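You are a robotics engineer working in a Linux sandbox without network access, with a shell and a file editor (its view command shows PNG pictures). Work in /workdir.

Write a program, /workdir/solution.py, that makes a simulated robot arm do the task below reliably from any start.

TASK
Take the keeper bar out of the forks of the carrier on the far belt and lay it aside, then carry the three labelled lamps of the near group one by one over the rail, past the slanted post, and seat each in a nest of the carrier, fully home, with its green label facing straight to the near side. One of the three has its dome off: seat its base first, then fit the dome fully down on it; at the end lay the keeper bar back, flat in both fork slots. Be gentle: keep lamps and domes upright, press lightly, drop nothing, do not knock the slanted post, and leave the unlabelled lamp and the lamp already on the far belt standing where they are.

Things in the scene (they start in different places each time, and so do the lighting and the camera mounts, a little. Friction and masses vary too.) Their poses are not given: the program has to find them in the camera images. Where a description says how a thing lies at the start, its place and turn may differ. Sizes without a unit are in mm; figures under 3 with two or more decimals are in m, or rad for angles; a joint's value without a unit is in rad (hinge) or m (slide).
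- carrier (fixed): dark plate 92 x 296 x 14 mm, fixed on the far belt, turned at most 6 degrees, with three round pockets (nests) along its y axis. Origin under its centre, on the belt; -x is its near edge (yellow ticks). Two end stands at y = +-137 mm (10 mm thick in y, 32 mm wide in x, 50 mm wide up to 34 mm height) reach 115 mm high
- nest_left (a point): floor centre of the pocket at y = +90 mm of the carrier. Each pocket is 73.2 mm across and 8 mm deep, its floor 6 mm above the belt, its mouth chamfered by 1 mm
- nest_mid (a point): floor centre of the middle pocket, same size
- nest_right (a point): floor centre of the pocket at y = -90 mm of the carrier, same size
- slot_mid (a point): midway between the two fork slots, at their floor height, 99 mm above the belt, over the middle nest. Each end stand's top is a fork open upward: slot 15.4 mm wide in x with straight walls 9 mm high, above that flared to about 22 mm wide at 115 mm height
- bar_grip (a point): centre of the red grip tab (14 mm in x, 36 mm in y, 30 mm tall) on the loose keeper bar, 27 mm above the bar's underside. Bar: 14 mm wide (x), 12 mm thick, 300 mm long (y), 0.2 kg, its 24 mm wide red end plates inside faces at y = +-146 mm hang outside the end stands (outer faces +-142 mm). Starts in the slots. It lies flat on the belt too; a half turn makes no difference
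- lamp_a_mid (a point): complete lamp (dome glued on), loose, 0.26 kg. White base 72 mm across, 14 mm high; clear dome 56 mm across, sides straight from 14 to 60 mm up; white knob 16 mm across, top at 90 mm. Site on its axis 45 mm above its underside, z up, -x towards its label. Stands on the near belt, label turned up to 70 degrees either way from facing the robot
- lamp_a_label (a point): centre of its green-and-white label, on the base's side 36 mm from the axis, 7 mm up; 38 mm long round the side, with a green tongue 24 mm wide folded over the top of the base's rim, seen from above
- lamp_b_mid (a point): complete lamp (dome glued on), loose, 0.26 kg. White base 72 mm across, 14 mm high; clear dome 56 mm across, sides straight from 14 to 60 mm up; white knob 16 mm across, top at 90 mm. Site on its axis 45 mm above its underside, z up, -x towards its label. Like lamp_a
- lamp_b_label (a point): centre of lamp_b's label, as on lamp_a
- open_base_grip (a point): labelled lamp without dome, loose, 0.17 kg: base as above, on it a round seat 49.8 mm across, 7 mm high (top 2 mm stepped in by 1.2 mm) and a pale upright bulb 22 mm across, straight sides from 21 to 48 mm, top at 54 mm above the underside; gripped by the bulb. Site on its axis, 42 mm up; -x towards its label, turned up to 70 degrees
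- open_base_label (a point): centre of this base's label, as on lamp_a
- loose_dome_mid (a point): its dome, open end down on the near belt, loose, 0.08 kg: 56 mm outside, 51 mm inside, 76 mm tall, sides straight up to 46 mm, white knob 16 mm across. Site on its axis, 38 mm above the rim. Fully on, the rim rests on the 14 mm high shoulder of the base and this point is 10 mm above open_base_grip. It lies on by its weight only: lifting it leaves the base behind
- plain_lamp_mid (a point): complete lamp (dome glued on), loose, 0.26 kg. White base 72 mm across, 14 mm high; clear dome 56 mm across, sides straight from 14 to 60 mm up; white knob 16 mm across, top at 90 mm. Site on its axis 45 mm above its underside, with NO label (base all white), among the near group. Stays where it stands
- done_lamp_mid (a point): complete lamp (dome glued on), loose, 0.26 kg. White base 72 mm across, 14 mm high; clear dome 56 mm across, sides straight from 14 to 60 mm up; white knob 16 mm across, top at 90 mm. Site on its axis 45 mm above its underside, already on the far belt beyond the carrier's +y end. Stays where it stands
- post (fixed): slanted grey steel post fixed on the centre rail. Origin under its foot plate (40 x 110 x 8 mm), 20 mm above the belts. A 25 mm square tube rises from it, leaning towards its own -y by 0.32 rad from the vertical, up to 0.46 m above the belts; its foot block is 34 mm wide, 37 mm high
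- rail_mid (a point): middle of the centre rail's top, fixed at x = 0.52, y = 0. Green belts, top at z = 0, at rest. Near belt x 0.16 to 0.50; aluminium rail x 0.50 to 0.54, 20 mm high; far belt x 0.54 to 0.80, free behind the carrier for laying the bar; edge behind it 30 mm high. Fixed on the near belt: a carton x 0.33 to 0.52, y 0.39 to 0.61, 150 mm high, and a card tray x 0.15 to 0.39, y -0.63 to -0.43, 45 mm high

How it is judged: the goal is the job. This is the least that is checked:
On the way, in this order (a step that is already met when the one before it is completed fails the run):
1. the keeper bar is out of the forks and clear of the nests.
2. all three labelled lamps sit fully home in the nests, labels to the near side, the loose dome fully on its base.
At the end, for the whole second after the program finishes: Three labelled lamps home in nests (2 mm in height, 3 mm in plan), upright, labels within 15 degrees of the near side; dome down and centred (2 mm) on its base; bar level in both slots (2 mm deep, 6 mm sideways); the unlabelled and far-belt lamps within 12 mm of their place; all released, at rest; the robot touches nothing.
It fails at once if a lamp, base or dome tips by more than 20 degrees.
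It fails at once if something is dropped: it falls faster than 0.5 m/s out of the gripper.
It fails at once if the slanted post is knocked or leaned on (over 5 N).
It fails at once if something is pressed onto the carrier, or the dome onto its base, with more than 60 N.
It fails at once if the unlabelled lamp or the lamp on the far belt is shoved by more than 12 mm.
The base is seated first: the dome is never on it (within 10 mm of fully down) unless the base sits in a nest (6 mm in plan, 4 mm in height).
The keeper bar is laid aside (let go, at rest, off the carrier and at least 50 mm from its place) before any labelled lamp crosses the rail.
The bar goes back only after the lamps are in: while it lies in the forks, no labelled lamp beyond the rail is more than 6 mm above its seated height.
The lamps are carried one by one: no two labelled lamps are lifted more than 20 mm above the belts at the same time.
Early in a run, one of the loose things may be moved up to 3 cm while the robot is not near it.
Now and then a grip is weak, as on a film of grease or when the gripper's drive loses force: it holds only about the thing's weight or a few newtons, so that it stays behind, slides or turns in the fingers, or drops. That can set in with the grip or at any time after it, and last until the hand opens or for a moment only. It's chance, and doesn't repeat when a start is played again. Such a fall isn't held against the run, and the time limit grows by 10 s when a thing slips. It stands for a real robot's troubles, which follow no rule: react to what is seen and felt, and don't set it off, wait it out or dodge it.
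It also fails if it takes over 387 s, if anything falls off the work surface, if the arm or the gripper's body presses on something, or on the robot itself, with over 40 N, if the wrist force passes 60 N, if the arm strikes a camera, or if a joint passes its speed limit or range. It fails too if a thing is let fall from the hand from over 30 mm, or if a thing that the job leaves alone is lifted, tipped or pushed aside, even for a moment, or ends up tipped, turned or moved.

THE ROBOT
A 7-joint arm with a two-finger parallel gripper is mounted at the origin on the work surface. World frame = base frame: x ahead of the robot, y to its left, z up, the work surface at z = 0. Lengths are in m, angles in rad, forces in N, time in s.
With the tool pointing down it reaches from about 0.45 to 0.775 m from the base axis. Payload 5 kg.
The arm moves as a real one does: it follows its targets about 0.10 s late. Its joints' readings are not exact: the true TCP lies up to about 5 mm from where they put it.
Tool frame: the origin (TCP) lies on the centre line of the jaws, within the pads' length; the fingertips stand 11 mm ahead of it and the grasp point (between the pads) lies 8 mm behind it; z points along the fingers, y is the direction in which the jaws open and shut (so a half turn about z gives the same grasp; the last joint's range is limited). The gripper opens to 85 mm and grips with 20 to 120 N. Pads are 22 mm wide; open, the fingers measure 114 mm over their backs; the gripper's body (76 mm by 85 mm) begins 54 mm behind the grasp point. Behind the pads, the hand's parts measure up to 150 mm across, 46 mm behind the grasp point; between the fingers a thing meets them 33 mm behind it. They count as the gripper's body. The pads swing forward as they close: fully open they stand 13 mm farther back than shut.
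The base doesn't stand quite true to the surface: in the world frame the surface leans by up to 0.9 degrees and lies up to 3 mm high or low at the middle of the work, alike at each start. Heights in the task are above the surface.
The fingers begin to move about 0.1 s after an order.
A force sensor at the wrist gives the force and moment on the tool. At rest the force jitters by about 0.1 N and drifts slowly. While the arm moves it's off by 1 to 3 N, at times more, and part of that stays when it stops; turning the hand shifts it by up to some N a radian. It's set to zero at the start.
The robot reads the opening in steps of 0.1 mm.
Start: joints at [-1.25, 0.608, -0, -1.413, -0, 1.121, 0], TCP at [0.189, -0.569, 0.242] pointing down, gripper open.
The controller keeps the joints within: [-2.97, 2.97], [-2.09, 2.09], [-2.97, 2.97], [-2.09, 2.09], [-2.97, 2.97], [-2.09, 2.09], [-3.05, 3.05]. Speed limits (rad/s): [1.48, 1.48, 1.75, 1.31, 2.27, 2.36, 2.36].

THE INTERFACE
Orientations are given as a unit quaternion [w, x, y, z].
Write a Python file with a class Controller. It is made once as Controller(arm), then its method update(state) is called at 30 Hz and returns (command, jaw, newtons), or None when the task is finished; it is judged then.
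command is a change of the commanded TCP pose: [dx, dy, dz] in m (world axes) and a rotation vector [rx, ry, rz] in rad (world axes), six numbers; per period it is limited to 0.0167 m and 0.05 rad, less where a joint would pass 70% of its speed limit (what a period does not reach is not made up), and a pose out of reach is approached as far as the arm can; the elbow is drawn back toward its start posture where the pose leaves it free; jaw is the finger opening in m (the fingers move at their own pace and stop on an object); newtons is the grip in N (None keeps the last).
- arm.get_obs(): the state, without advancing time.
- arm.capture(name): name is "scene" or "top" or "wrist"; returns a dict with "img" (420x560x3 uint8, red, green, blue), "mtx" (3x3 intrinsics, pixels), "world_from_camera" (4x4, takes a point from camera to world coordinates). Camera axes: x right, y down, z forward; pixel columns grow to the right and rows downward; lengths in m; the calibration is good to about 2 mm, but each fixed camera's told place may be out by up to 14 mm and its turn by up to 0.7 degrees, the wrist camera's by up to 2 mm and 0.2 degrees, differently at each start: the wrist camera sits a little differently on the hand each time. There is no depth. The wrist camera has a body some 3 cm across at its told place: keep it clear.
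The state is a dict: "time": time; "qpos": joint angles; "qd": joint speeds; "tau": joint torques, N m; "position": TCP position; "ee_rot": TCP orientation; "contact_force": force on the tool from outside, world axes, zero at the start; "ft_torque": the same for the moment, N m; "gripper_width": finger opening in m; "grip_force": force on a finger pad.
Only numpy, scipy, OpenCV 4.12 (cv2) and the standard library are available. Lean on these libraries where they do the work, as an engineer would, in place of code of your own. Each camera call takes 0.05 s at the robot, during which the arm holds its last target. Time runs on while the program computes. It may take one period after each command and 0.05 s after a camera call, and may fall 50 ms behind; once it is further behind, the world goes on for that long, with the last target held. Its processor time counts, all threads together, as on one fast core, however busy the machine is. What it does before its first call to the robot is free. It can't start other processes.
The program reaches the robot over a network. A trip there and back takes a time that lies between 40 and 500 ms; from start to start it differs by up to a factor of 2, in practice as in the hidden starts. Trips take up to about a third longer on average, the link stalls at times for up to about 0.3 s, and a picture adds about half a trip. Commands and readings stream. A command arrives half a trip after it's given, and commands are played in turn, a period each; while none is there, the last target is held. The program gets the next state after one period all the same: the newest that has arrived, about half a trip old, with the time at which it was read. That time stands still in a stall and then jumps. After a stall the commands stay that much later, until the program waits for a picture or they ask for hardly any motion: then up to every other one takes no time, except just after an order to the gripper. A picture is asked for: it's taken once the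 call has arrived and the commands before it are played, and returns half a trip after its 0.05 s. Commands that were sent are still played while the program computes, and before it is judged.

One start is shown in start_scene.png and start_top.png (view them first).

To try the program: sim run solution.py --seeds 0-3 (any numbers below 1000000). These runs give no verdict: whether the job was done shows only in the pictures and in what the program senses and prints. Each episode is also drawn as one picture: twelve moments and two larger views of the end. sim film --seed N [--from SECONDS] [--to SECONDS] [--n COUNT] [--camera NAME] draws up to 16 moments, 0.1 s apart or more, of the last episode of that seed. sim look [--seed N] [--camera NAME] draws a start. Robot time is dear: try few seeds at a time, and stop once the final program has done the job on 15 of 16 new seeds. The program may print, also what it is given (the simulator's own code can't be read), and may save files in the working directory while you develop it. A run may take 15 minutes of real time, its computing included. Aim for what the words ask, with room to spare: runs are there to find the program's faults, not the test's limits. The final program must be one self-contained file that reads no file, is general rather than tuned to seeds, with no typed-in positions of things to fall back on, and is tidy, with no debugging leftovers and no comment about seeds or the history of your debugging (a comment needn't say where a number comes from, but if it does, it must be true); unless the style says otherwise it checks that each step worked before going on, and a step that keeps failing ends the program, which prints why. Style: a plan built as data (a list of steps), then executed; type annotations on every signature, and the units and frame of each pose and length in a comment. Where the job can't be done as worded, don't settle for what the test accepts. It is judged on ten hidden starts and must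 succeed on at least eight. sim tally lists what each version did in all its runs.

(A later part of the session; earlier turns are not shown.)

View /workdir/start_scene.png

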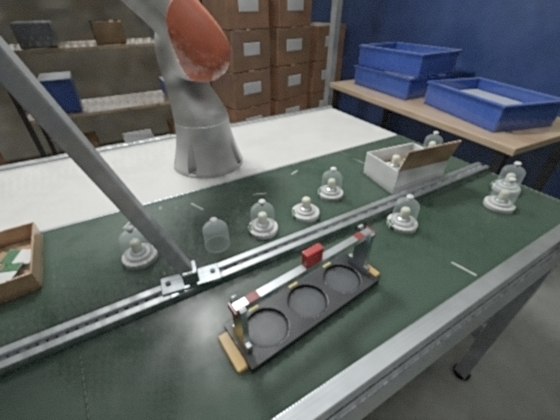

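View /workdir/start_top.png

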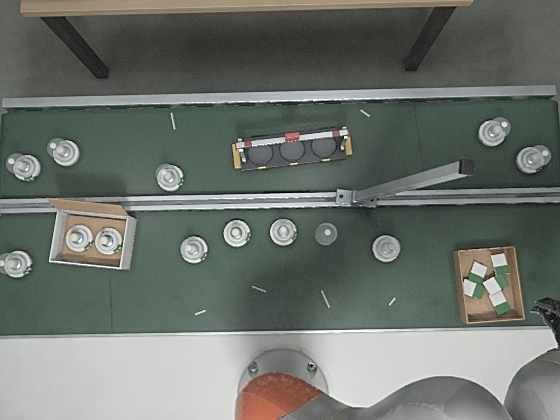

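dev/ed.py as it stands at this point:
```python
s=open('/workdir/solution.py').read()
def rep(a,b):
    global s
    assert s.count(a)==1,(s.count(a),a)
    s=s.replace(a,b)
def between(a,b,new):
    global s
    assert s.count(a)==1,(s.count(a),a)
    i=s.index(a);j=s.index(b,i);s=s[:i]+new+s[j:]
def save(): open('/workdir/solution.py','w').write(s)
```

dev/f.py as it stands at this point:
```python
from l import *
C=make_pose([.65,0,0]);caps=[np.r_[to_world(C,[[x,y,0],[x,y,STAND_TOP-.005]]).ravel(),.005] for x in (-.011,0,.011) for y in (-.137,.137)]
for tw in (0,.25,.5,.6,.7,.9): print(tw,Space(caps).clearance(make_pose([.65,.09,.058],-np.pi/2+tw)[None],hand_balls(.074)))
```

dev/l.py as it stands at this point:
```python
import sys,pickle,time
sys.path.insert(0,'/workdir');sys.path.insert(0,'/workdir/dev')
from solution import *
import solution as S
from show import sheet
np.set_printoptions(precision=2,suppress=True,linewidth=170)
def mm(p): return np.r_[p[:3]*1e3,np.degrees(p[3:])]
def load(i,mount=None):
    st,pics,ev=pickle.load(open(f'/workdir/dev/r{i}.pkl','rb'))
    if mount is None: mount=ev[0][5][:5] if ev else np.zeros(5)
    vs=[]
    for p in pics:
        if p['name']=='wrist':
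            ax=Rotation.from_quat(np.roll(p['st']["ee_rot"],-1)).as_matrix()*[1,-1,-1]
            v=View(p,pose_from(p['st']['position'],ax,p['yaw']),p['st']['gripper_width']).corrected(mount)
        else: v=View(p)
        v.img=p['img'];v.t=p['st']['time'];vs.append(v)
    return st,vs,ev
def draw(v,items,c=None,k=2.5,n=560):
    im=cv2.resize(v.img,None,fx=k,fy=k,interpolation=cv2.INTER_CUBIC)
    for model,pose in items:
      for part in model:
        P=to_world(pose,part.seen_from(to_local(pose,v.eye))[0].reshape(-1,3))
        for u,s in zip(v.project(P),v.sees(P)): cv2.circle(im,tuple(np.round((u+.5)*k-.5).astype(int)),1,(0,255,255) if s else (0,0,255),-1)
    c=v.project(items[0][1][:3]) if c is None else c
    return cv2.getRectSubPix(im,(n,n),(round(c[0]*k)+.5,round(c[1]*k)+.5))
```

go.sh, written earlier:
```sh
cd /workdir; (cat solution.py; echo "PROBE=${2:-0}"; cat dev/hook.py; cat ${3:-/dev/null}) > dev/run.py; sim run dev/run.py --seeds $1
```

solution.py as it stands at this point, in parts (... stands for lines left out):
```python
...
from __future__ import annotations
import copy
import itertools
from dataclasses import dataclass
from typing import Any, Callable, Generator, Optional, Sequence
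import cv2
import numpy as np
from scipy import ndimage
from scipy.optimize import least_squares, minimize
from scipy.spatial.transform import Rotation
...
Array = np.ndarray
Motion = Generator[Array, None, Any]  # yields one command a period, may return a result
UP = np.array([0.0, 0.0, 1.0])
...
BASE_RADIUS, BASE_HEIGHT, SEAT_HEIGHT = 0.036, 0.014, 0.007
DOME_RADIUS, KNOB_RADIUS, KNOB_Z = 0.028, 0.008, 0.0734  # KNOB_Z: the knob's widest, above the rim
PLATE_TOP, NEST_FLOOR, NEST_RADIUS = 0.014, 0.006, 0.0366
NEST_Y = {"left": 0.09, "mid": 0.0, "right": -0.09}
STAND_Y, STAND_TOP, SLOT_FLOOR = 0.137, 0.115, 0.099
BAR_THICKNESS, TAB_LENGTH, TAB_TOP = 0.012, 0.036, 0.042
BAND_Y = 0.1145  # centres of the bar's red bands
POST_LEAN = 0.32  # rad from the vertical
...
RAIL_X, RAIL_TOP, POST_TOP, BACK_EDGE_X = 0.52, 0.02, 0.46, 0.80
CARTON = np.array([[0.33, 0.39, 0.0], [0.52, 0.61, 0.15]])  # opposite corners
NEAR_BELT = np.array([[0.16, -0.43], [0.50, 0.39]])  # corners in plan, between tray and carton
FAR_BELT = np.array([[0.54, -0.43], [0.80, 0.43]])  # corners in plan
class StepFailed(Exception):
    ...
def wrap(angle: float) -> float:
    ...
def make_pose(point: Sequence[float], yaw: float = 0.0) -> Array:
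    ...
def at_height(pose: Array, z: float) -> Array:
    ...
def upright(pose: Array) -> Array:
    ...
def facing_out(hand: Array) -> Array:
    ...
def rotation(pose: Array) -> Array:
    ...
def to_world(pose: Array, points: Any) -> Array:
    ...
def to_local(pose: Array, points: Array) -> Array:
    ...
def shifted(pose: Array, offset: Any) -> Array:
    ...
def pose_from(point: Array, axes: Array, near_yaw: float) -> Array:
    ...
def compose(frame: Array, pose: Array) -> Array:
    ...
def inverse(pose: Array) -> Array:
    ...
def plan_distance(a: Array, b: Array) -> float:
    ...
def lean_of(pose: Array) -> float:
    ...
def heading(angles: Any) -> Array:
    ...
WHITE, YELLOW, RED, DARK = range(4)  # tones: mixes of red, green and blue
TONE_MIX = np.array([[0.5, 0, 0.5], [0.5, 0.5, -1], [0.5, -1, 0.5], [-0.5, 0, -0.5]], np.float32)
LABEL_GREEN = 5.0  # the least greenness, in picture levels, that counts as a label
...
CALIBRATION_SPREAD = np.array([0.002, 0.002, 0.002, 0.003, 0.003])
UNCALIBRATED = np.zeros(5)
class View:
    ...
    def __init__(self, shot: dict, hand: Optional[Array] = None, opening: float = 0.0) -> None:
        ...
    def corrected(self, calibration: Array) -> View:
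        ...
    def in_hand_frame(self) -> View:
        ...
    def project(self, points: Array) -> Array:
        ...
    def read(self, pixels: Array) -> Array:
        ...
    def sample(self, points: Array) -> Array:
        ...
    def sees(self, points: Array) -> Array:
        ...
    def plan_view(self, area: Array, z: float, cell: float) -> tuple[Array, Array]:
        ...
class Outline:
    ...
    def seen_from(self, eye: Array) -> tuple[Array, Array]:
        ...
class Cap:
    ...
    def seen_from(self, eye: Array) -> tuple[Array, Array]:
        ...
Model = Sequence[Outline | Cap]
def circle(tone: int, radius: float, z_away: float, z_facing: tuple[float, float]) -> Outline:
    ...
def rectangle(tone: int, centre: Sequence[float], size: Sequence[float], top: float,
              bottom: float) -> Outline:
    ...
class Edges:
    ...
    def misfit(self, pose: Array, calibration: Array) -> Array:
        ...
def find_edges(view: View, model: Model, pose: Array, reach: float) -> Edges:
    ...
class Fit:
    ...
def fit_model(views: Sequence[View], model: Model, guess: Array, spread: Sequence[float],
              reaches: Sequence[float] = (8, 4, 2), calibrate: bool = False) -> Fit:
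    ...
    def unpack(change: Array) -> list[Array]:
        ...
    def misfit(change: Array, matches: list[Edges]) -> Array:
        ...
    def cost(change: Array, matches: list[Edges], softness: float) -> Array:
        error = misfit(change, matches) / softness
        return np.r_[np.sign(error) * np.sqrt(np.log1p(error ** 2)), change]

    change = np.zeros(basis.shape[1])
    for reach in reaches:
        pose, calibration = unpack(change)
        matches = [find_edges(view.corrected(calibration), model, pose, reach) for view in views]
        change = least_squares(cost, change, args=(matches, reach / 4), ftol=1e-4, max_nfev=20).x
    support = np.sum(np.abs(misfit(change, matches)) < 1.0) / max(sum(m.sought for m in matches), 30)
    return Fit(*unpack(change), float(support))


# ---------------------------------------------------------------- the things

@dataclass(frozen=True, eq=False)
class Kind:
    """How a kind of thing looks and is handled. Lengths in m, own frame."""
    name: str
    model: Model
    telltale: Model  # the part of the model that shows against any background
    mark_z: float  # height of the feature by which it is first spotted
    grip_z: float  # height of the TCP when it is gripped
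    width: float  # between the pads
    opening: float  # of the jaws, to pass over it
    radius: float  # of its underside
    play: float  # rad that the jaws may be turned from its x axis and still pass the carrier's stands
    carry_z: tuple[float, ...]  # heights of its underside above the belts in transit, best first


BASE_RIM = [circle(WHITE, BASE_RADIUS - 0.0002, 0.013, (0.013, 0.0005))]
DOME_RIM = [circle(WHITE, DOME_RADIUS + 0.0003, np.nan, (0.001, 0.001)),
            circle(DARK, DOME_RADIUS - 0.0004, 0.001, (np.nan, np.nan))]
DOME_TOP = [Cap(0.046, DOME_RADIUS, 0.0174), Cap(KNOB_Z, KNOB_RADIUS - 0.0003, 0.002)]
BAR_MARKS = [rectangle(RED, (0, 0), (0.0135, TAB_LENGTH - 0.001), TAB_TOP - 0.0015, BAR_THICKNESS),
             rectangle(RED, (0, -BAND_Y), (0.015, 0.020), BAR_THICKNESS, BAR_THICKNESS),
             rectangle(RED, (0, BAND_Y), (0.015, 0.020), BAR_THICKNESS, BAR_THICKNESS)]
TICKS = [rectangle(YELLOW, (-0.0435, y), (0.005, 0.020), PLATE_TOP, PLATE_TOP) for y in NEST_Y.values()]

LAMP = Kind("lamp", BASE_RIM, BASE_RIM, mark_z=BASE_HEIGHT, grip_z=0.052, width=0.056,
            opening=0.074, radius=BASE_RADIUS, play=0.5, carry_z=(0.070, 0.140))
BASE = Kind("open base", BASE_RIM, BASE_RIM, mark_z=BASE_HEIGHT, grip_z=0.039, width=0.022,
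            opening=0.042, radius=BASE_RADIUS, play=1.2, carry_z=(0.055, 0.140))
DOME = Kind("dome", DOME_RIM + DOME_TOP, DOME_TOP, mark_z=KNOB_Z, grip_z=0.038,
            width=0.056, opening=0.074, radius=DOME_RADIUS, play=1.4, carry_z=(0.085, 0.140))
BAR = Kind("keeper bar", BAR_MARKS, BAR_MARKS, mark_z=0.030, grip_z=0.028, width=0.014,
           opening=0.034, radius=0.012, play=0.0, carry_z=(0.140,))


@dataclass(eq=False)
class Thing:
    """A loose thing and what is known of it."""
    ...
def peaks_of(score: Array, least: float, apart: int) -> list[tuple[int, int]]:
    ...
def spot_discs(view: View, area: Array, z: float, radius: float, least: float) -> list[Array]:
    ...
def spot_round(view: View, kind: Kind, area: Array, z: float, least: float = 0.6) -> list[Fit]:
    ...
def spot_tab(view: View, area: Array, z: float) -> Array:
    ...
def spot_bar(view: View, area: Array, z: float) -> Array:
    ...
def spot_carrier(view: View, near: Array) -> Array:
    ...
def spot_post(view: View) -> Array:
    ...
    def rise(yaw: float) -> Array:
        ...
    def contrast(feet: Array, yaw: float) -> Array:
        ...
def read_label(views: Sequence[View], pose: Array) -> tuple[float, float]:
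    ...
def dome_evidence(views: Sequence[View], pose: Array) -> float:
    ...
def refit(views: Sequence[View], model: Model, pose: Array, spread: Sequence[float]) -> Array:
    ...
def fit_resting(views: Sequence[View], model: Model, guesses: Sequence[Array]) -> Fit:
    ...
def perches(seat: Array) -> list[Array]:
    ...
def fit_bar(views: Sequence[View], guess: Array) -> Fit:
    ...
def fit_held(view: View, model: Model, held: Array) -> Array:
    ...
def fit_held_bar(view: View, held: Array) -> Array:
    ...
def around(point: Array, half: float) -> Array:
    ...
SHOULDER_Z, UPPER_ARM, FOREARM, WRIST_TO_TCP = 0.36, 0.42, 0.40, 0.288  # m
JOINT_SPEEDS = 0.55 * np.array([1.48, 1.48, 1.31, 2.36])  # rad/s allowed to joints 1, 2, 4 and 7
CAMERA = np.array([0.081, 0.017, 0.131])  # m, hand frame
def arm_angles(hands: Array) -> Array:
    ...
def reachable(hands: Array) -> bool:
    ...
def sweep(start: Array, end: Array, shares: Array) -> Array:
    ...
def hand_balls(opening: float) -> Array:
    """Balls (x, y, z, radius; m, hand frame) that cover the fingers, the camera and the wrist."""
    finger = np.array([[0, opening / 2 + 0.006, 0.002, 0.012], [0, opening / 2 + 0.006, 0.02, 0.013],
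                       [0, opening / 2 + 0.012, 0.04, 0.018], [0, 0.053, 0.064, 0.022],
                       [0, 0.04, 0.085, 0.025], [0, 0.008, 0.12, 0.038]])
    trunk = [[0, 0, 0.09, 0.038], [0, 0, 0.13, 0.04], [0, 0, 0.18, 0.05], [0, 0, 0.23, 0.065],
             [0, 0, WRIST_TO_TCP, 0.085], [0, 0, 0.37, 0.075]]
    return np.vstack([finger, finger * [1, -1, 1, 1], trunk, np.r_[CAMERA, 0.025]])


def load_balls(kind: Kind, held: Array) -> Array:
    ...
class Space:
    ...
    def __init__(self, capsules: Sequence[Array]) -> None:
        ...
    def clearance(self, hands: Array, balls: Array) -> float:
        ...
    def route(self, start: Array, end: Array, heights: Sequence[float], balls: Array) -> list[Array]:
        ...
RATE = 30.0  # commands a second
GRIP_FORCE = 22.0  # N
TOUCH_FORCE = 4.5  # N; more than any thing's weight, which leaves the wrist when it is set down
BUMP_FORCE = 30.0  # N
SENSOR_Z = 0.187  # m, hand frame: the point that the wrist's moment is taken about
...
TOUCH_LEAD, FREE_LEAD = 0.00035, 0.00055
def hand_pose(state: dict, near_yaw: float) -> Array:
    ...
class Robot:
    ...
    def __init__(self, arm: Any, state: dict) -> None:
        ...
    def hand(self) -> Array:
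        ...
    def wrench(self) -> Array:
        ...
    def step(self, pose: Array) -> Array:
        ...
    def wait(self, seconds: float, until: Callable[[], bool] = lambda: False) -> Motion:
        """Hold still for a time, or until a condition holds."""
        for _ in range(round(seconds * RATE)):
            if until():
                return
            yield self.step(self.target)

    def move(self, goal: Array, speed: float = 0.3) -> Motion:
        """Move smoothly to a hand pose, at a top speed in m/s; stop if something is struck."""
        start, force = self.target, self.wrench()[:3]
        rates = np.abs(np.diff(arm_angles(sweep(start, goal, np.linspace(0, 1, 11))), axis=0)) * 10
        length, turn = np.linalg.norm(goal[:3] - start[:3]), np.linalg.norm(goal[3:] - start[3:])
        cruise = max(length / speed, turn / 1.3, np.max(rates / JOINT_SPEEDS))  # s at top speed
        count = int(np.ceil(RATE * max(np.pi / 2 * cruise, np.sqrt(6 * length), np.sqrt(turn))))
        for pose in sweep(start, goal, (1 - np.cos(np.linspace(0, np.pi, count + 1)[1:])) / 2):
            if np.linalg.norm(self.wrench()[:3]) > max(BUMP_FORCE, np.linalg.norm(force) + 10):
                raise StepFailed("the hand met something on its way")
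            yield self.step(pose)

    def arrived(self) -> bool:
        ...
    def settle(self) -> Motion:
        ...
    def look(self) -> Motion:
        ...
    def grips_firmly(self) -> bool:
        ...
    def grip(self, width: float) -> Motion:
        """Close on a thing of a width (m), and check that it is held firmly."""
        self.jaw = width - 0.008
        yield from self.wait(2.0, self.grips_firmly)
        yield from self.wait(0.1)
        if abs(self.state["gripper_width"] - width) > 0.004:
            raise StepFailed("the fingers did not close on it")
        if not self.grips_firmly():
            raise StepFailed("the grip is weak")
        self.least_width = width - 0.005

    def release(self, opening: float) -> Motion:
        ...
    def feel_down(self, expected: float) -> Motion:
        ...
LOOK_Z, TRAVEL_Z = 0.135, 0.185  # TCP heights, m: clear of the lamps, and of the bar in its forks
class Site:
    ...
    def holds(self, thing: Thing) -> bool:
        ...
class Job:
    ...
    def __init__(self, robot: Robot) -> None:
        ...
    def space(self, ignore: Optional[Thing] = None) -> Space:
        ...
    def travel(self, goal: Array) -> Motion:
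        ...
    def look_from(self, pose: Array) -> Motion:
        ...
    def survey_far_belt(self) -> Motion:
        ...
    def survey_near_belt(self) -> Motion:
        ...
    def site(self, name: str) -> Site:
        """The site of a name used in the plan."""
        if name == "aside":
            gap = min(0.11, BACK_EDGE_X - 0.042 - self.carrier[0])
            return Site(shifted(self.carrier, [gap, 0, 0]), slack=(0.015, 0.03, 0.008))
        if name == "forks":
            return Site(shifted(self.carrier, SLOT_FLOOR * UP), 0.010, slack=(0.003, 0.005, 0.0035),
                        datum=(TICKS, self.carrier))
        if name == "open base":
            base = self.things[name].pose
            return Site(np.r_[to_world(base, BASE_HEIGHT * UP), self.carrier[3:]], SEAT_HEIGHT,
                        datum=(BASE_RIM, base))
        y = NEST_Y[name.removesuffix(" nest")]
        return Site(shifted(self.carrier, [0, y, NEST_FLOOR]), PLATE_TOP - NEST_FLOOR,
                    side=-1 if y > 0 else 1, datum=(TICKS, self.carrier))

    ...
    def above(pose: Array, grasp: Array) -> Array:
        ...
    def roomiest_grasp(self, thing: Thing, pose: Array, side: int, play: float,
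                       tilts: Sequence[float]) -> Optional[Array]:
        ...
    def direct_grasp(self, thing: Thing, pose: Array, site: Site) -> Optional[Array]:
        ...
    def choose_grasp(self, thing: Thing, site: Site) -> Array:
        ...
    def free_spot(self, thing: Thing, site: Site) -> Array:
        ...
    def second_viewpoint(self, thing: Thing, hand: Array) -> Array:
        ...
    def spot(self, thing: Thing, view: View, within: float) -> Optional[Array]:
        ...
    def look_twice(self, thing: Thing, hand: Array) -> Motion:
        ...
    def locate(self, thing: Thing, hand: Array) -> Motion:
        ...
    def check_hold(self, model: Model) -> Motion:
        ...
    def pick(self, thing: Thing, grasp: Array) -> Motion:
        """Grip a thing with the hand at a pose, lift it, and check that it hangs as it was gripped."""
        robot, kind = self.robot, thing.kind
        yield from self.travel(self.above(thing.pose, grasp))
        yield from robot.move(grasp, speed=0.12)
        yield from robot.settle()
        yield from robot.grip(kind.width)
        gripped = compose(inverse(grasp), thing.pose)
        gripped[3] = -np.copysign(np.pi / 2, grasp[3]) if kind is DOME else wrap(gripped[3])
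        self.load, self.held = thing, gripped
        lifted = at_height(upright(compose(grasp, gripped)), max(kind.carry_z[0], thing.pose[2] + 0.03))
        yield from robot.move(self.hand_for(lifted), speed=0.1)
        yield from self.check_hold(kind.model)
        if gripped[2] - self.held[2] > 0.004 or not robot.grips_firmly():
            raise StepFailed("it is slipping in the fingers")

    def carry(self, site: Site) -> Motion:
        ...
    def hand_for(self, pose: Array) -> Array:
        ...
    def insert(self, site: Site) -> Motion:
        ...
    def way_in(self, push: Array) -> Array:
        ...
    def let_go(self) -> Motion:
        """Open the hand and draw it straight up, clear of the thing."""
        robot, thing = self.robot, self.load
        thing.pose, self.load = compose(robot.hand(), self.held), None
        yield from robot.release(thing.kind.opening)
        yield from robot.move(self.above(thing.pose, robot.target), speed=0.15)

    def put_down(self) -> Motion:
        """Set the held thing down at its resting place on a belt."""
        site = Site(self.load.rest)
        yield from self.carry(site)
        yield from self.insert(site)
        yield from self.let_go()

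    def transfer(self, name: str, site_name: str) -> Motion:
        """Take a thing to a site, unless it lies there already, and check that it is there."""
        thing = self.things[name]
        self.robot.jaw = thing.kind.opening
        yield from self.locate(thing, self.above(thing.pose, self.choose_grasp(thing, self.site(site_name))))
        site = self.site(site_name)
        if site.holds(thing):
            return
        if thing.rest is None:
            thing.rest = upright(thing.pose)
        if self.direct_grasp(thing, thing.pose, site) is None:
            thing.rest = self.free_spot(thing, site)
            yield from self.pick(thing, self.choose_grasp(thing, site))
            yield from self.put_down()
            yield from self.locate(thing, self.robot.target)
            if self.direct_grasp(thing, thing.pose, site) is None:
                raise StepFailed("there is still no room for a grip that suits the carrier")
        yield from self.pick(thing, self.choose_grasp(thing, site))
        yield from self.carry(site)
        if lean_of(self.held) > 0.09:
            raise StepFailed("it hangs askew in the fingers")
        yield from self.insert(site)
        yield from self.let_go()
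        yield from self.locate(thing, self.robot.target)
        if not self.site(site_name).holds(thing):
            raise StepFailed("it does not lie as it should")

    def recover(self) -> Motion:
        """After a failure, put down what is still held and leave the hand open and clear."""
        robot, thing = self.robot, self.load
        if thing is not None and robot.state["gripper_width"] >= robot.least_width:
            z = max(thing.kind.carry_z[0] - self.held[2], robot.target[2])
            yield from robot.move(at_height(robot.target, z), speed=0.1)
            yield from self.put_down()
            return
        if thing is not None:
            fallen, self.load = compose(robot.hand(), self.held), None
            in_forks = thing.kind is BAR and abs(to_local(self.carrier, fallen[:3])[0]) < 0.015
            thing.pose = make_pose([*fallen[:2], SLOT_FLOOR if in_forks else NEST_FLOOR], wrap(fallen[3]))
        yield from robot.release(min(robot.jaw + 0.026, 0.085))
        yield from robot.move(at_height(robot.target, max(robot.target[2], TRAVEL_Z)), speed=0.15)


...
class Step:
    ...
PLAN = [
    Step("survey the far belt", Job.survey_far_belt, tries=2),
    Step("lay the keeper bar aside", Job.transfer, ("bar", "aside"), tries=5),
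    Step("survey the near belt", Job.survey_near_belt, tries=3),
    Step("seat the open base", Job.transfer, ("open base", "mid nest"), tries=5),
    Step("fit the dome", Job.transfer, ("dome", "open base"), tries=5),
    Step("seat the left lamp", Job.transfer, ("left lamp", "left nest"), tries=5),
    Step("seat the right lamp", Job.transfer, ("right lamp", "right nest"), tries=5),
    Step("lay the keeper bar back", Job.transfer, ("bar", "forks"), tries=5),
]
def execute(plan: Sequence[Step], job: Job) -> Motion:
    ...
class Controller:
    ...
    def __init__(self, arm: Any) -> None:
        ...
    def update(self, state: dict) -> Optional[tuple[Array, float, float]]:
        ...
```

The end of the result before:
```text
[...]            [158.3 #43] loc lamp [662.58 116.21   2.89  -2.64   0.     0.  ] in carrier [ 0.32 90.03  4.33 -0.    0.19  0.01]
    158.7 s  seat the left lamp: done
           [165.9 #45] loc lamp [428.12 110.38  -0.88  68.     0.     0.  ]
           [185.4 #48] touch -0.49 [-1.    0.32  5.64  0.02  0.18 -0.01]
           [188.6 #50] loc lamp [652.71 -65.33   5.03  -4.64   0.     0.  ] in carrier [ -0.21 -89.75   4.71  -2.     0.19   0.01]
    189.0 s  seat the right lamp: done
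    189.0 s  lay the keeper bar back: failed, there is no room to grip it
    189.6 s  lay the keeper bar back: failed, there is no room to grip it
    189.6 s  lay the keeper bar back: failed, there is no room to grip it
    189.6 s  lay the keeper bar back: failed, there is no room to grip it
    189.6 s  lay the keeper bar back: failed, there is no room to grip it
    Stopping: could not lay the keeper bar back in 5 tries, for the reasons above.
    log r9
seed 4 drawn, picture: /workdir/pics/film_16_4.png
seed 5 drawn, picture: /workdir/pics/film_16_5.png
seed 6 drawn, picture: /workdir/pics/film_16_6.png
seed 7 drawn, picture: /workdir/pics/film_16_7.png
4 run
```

```bash
cd /workdir/dev; python3 - <<'E'
from ed import *
between("    finger = np.array([[0, opening","    trunk =",'''    shut, pad = 1 - opening / 0.085, opening / 2  # the knuckles swing in and down as the jaws shut
    finger = np.array([[0, pad + 0.006, 0.002, 0.012], [0, pad + 0.008, 0.02, 0.014],
                       [0, pad + 0.02, 0.034, 0.016], [0, 0.04, 0.08, 0.025], [0, 0.008, 0.12, 0.038],
                       [0, 0.056 - 0.011 * shut ** 2, 0.056 - 0.02 * shut, 0.019]])
''')
between("            gap = min(0.11","        if name == \"forks\"",'''            pose = shifted(self.carrier, [0.115, NEST_Y["left"] / 2, 0])  # knuckles between two lamps
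            pose[0] = min(pose[0], BACK_EDGE_X - 0.037)
            return Site(pose, slack=(0.012, 0.015, 0.008))
''')
rep("opening=0.034","opening=0.030")
save()
E
cd ..; python3 dev/f.py; cat > dev/tr.py <<'E'
from l import *
st,vs,ev=load(int(sys.argv[1]));t0=-1
for l in st:
    if float(sys.argv[2])<l['time']<float(sys.argv[3]) and l['time']>t0+.09: t0=l['time'];print(f"{l['time']:.2f}",(l['position']*1e3).round(1),l['contact_force'].round(1),round(l['jaw']*1e3),round(l['gripper_width']*1e3,1),round(l['grip_force'],1))
E
python3 dev/tr.py 11 64.3 66.6; echo;  python3 dev/tr.py 11 74.3 76.2; echo; python3 dev/tr.py 9 18.5 21.5; grep -A8 "^seed 7" dev/out.txt | grep hold; sim film --seed 7 --from 82 --to 97 --n 8
```

```text
0 0.01744005294504631
0.25 0.01744005294504631
0.5 0.016250268327704535
0.6 0.013181581246107105
0.7 0.009588723420472893
0.9 -3.707206477143038e-05
64.32 [420.9 180.4  36.5] [3.8 5.7 0.1] 14 42.0 0.0
64.44 [420.9 180.4  36.5] [ 3.9  5.6 -0.2] 14 42.0 0.0
64.54 [420.9 180.4  36.5] [ 3.9  5.7 -0. ] 14 42.0 0.0
64.66 [420.9 180.4  36.5] [ 3.9  5.7 -0.2] 14 42.0 0.0
64.76 [420.9 180.5  36.5] [ 3.8  5.7 -0.2] 14 39.5 0.0
64.85 [420.9 180.5  36.5] [ 3.9  5.5 -0.1] 14 26.2 0.0
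64.97 [421.  180.5  36.5] [3.3 5.7 4.7] 14 21.2 22.5
65.07 [420.9 180.5  36.5] [3.2 5.7 4.7] 14 21.2 22.5
65.17 [420.9 180.4  36.5] [ 4.2  5.9 -0.1] 14 21.6 8.7
65.28 [421.  180.4  36.5] [4.1 5.9 0.1] 14 21.6 7.2
65.39 [420.9 180.4  36.5] [4.1 5.8 0. ] 14 21.6 7.1
65.50 [421.  180.5  36.5] [4.1 6.  0.1] 14 21.6 7.1
65.60 [420.9 180.4  37. ] [ 4.2  5.9 -1.6] 14 21.6 6.9
65.70 [420.8 180.4  39.8] [ 3.9  6.  -1.1] 14 21.6 6.3
65.80 [420.9 180.4  45.4] [ 4.2  6.5 -0.8] 14 21.6 4.9
65.90 [420.9 180.4  53.2] [ 3.9  6.5 -1.1] 14 21.3 6.7
66.00 [421.  180.4  60.4] [5.  6.3 1.1] 14 16.5 0.0
66.11 [420.9 180.4  66.8] [ 4.1  5.6 -0.8] 40 14.0 0.0
66.21 [420.9 180.4  75.6] [ 3.8  6.  -0.1] 40 14.0 0.0
66.31 [421.  180.4  83.7] [3.8 6.  0.3] 40 14.0 0.0
66.44 [421.  180.4  91.2] [4.1 5.8 0.8] 40 14.0 0.0
66.54 [421.  180.5  93.6] [3.8 5.9 0.4] 40 14.0 0.0

74.33 [423.2 184.8  36.4] [3.8 6.  0. ] 14 42.0 0.0
74.42 [423.2 184.8  36.4] [ 3.8  5.8 -0.1] 14 42.0 0.0
74.54 [423.3 184.8  36.4] [ 3.8  5.9 -0. ] 14 42.0 0.0
74.64 [423.3 184.8  36.4] [ 3.8  6.  -0.1] 14 41.4 0.0
74.74 [423.3 184.8  36.4] [ 3.8  5.8 -0.1] 14 27.5 0.0
74.99 [423.3 184.8  36.4] [3.9 5.9 1.4] 14 21.2 22.2
75.11 [423.3 184.8  36.4] [ 4.   5.9 -0.3] 14 21.8 4.6
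75.22 [423.3 184.8  36.4] [ 4.   6.  -0.1] 14 21.8 4.2
75.33 [423.2 184.8  36.4] [ 4.2  6.1 -0.2] 14 21.8 4.2
75.44 [423.2 184.8  36.4] [ 4.   5.9 -0.6] 14 21.8 4.1
75.62 [423.2 184.8  40.1] [ 4.   6.2 -0.8] 14 21.8 3.6
75.71 [423.2 184.8  44.9] [ 3.8  5.3 -1. ] 14 21.8 2.8
75.82 [423.2 184.8  53.1] [ 3.9  6.  -1.1] 14 21.5 4.0
75.97 [423.3 184.8  65.6] [ 3.5  5.8 -0. ] 14 14.0 0.0
76.08 [423.3 184.8  74. ] [3.9 5.5 1. ] 40 14.0 0.0
76.17 [423.3 184.8  81.4] [ 4.   6.1 -0.4] 40 14.0 0.0

18.54 [658.   26.8 126.3] [-5.  -1.6  0.1] 34 34.0 0.0
18.63 [658.   26.8 126.3] [-5.2 -1.7  0.2] 34 34.0 0.0
18.74 [658.   26.8 126.3] [-5.1 -1.6  0.1] 6 34.0 0.0
18.85 [658.   26.8 126.3] [-5.  -1.7  0.1] 6 34.0 0.0
18.94 [658.   26.7 126.3] [-5.1 -1.7  0.2] 6 34.0 0.0
19.03 [658.   26.8 126.3] [-5.1 -1.7  0. ] 6 34.0 0.0
19.14 [658.   26.7 126.3] [-5.1 -1.8  0. ] 6 32.6 0.0
19.26 [658.   26.8 126.3] [-5.1 -1.7  0.1] 6 15.7 0.0
19.38 [658.   26.8 126.4] [-5.  -1.6  1.5] 6 13.6 25.1
19.47 [658.   26.7 126.3] [-5.  -1.6  1.3] 6 13.6 25.1
19.57 [658.   26.8 126.4] [-4.9 -1.7  1.3] 6 13.6 25.1
19.66 [658.   26.7 126.3] [-5.  -1.8  1.3] 6 13.6 25.1
19.77 [658.   26.7 126.4] [-4.8 -1.7  0.6] 6 13.6 25.1
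19.88 [657.8  26.8 127.7] [-4.9 -1.2 -3.4] 6 13.6 24.6
19.98 [657.8  26.6 132.3] [-5.1 -1.6 -3.4] 6 13.6 24.6
20.08 [657.9  26.7 141. ] [-5.  -1.3 -2.3] 6 13.6 24.6
20.20 [657.9  26.6 152.1] [-4.8 -0.9 -1.9] 6 13.6 24.6
20.30 [658.   26.5 160.5] [-5.3 -1.5 -1.3] 6 13.6 24.6
20.89 [657.9  26.4 167.9] [-5.1 -1.7 -2.3] 6 13.3 25.0
21.00 [657.9  26.5 167.9] [-5.  -1.5 -2.2] 6 13.3 25.0
21.11 [657.9  26.4 167.9] [-5.1 -1.5 -2.1] 6 13.3 25.0
21.23 [657.9  26.4 168.1] [-4.9 -1.6 -2.5] 6 13.3 25.0
21.34 [657.8  26.5 170.7] [-5.2 -1.4 -2.7] 6 13.3 25.0
21.44 [658.   26.4 174.2] [-5.1 -1.6 -1.5] 6 13.3 25.0
           [20.4 #8] hold [  0.     0.   -35.25 -90.    -0.     0.  ]
           [22.9 #9] hold [  0.     0.   -35.25 -90.    -0.     0.  ]
picture: /workdir/pics/part_0_7.png
```

View /workdir/pics/part_0_7.png

View /workdir/pics/film_16_6.png

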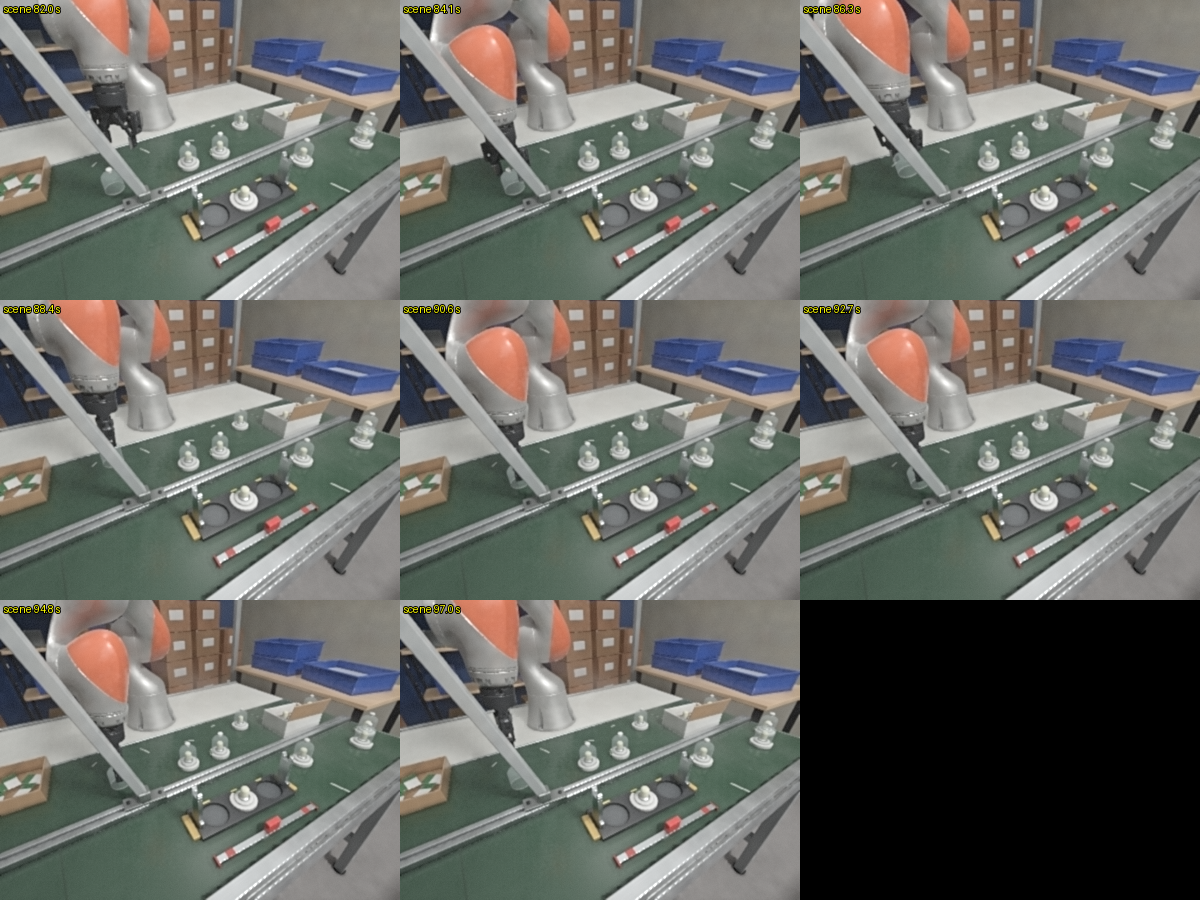

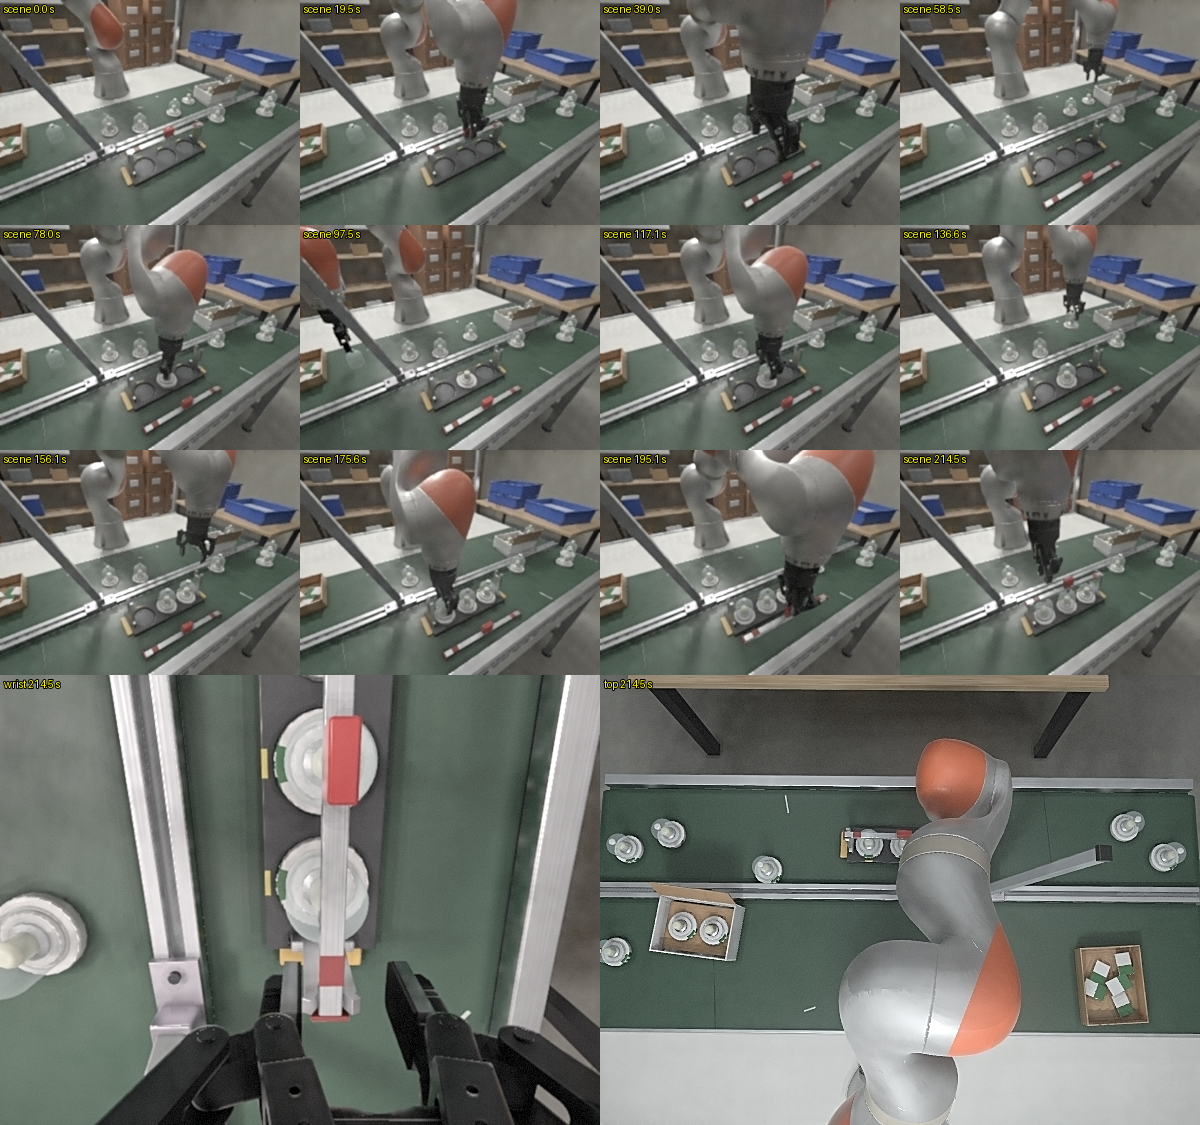

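```bash
cd /workdir/dev; python3 - <<'E'
from ed import *
rep('''    def move(self, goal: Array, speed: float = 0.3) -> Motion:
        """Move smoothly to a hand pose, at a top speed in m/s; stop if something is struck."""''','''    def move(self, goal: Array, speed: float = 0.3, firm_grip: bool = False) -> Motion:
        """Move smoothly to a hand pose, at a top speed in m/s.

        Fails if something is struck or, with firm_grip, as soon as the grip sags.
        """''')
rep('''on its way")
''','''on its way")
            if firm_grip and not self.grips_firmly():
                raise StepFailed("the grip is weak")
''')
rep('''        if not self.grips_firmly():
            raise StepFailed("the grip is weak")
        self.least''','''        if not self.grips_firmly():
            raise StepFailed("the grip is weak")
        self.least''')
rep('''        yield from robot.move(self.hand_for(lifted), speed=0.1)
''','''        yield from robot.move(grasp + make_pose(0.01 * UP), speed=0.025, firm_grip=True)
        yield from robot.move(self.hand_for(lifted), speed=0.12, firm_grip=True)
''')
between("    def put_down(self)","        yield from self.carry(site)",'''    def put_down(self, pose: Array) -> Motion:
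        """Set the held thing down at a pose."""
        site = Site(pose)
''')
rep("            yield from self.put_down()\n            yield from self.locate","            yield from self.put_down(thing.rest)\n            yield from self.locate")
between("            z = max(thing.kind.carry_z[0] - self.held[2]","            return\n        if thing is not None:",'''            just_lifted = plan_distance(robot.target, self.hand_for(thing.pose)) < 0.003
            yield from self.put_down(thing.pose if just_lifted and lean_of(thing.pose) < 0.04 else thing.rest)
''')
save()
E
cat > drop.py <<'E'


# ======== forced drops: (kind, x at which the jaws let go), each once
import random
_D=Controller
class Controller(_D):
    def __init__(s,arm):
        super().__init__(arm);s.n=0;s.job=s.commands.gi_frame.f_locals['job']
        s.todo=[['open base',random.choice((.52,.575,.60,.63))],['dome',random.choice((.52,.575,.635))],['lamp',random.choice((.46,.52,.575))],['lamp',random.choice((.60,.63))]];print(s.todo)
    def update(s,st):
        r=super().update(st)
        if r is None: return r
        j=s.job
        if j.load is not None and s.n==0 and s.robot.target[2]>.09 and j.load.pose[0]<.5:
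            for d in s.todo:
                if d[0]==j.load.kind.name:
                    if s.robot.target[0]>d[1]: s.todo.remove(d);s.n=10;_p('DROP',d)
                    break
        if s.n and j.load is not None: s.n-=1;return r[0],j.load.kind.width+.004,r[2]
        s.n=0
        return r
E
cd ..; bash dev/go.sh 8-10 0 dev/drop.py > dev/out.txt; grep -v " hold \|aim shift" dev/out.txt
```

```text
seed 8: ran (112.76 s, 3.33 s of it while the program computed)
  peaks (forces smoothed over 0.04 s; joint_speed as a share of its limit): {'wrist_N': 14.11, 'joint_speed': 0.49}
  printed:
    [['open base', 0.6], ['dome', 0.575], ['lamp', 0.46], ['lamp', 0.63]]
           [13.8 #5] carrier [631.49  18.64   0.14   3.69  -0.13   0.  ] [ 0.62 -0.17  0.53  1.84  0.03] post [ 520.   -194.92   20.    497.64 -339.    460.  ] 2
     14.5 s  survey the far belt: done
           [16.9 #7] loc keeper bar [632.3   16.81  98.42   3.74  -0.64   0.  ] in carrier [ 0.77 -0.64 98.27  0.04 -0.51  0.03]
           [34.9 #10] touch -2.18 [-0.9   0.05  5.31 -0.32  0.2  -0.02]
           [38.5 #12] loc keeper bar [743.58  69.7   -1.71   3.71  -0.25   0.  ] in carrier [115.16  45.99  -0.75   0.01  -0.12   0.01]
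     39.1 s  lay the keeper bar aside: done
     51.9 s  survey the near belt: done
           [58.4 #19] loc open base [ 412.46 -207.33    1.93  -22.      0.      0.  ]
           [66.2 #20] DROP ['open base', 0.6]
     67.7 s  seat the open base: failed, it slipped out of the fingers
           [72.2 #23] loc open base [630.73  16.62   5.45  13.7    0.     0.  ] in carrier [-0.68 -0.26  5.68 10.01  0.13 -0.01]
           [91.9 #26] touch -0.4 [-0.94 -0.02  4.87  0.    0.16 -0.01]
           [95.5 #28] loc open base [631.15  16.79   5.22   3.7    0.     0.  ] in carrier [-0.28  0.07  5.15  0.    0.13 -0.01]
     96.1 s  seat the open base: done
           [100.0 #30] loc dome [402.75 182.85  -1.19   0.     0.     0.  ]
           [108.3 #31] DROP ['dome', 0.575]
    109.2 s  fit the dome: failed, it slipped out of the fingers
    110.5 s  fit the dome: failed, there is no room to grip it
    111.1 s  fit the dome: failed, there is no room to grip it
    111.1 s  fit the dome: failed, there is no room to grip it
    111.1 s  fit the dome: failed, there is no room to grip it
    Stopping: could not fit the dome in 5 tries, for the reasons above.
    log r12
seed 9: ran (140.28 s, 5.79 s of it while the program computed)
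  peaks (forces smoothed over 0.04 s; joint_speed as a share of its limit): {'wrist_N': 13.4, 'joint_speed': 0.5}
  printed:
    [['open base', 0.6], ['dome', 0.52], ['lamp', 0.46], ['lamp', 0.6]]
           [14.9 #5] carrier [629.68 -34.36   0.58   3.55  -0.15   0.  ] [ 0.96 -0.02 -0.37  2.96 -1.61] post [ 520.   -203.64   20.    491.01 -346.54  460.  ] 2
     15.6 s  survey the far belt: done
           [17.9 #7] loc keeper bar [631.17 -32.4  101.13   3.61   0.2    0.  ] in carrier [  0.28   2.13 100.01   0.06   0.35  -0.02]
           [34.1 #10] touch -0.51 [-0.91 -0.58  5.05  0.21  0.17  0.01]
           [37.8 #12] loc keeper bar [744.48  17.25  -1.3    3.63  -0.26   0.  ] in carrier [116.62  45.75  -0.83   0.08  -0.11   0.01]
     38.4 s  lay the keeper bar aside: done
     51.4 s  survey the near belt: done
           [58.1 #19] loc open base [ 350.42 -324.61    3.5     8.      0.      0.  ]
           [67.5 #20] DROP ['open base', 0.6]
     68.5 s  seat the open base: failed, it slipped out of the fingers
           [72.7 #22] loc open base [645.29  -7.62  13.74   7.56   0.     0.  ] in carrier [16.17 26.5  13.52  4.01  0.15 -0.01]
     77.3 s  seat the open base: failed, the grip is weak
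     78.3 s  seat the open base: failed, it slipped out of the fingers
           [82.7 #25] loc open base [646.1   -7.34  13.49   7.56   0.     0.  ] in carrier [16.93 26.67 13.13  4.01  0.15 -0.01]
           [102.0 #28] touch -0.61 [-0.94 -0.21  5.67 -0.04  0.28  0.  ]
           [105.7 #30] loc open base [630.9  -35.07   5.77   3.55   0.     0.  ] in carrier [ 0.16  0.11  5.4  -0.    0.15 -0.01]
    106.3 s  seat the open base: done
           [110.2 #32] loc dome [ 424.02 -129.42    0.76    0.      0.      0.  ]
           [118.3 #33] DROP ['dome', 0.52]
    119.3 s  fit the dome: failed, it slipped out of the fingers
    124.5 s  fit the dome: failed, it is not in sight
    129.2 s  fit the dome: failed, it is not in sight
    133.8 s  fit the dome: failed, it is not in sight
    138.3 s  fit the dome: failed, it is not in sight
    Stopping: could not fit the dome in 5 tries, for the reasons above.
    log r13
seed 10: ran (168.22 s, 5.12 s of it while the program computed)
  peaks (forces smoothed over 0.04 s; joint_speed as a share of its limit): {'wrist_N': 12.7, 'joint_speed': 0.52}
  printed:
    [['open base', 0.6], ['dome', 0.575], ['lamp', 0.52], ['lamp', 0.6]]
           [16.5 #5] carrier [657.17 -26.75  -0.96  -3.57  -0.24   0.  ] [ 0.82  0.25 -1.11  2.66 -1.05] post [ 520.   -177.54   20.    497.19 -321.55  460.  ] 2
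     17.3 s  survey the far belt: done
           [19.8 #7] loc keeper bar [656.41 -29.94  97.58  -3.57  -0.47   0.  ] in carrier [ 0.68 -1.52 98.3  -0.   -0.23 -0.01]
           [40.3 #10] touch -1.89 [-1.15  0.3   6.27 -0.18  0.32 -0.02]
           [44.3 #12] loc keeper bar [761.98   9.12  -3.01  -3.47  -0.48   0.  ] in carrier [103.45  45.53  -1.14   0.1   -0.23  -0.01]
     45.0 s  lay the keeper bar aside: done
     59.7 s  survey the near belt: done
           [65.0 #19] loc open base [444.08  -4.8   -0.67  14.     0.     0.  ]
           [72.8 #20] DROP ['open base', 0.6]
     74.8 s  seat the open base: failed, it slipped out of the fingers
     80.7 s  seat the open base: failed, it is not seen clearly
           [85.2 #25] loc open base [577.39 -27.7    5.89   4.43  -1.04 -12.32] in carrier [-78.33  -3.6    7.33   7.97  -0.03 -12.34]
           [107.6 #28] touch 0.24 [-0.53 -0.45  4.45 -0.04  0.22 -0.  ]
           [111.6 #30] loc open base [655.83 -29.26   4.15  -3.57   0.     0.  ] in carrier [ 0.11 -0.07  5.23 -0.    0.24  0.02]
    112.4 s  seat the open base: done
           [117.3 #32] loc dome [302.71 318.24  -3.16   0.     0.     0.  ]
    121.8 s  fit the dome: failed, the grip is weak
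           [136.5 #34] touch -5.34 None
           [140.5 #36] loc dome [302.25 318.72  -3.09  -0.     0.     0.  ]
           [150.0 #37] DROP ['dome', 0.575]
    151.1 s  fit the dome: failed, it slipped out of the fingers
    156.2 s  fit the dome: failed, it is not in sight
    161.2 s  fit the dome: failed, it is not in sight
    166.2 s  fit the dome: failed, it is not in sight
    Stopping: could not fit the dome in 5 tries, for the reasons above.
    log r14
seed 8 drawn, picture: /workdir/pics/film_19_8.png
seed 9 drawn, picture: /workdir/pics/film_19_9.png
seed 10 drawn, picture: /workdir/pics/film_19_10.png
3 run
```

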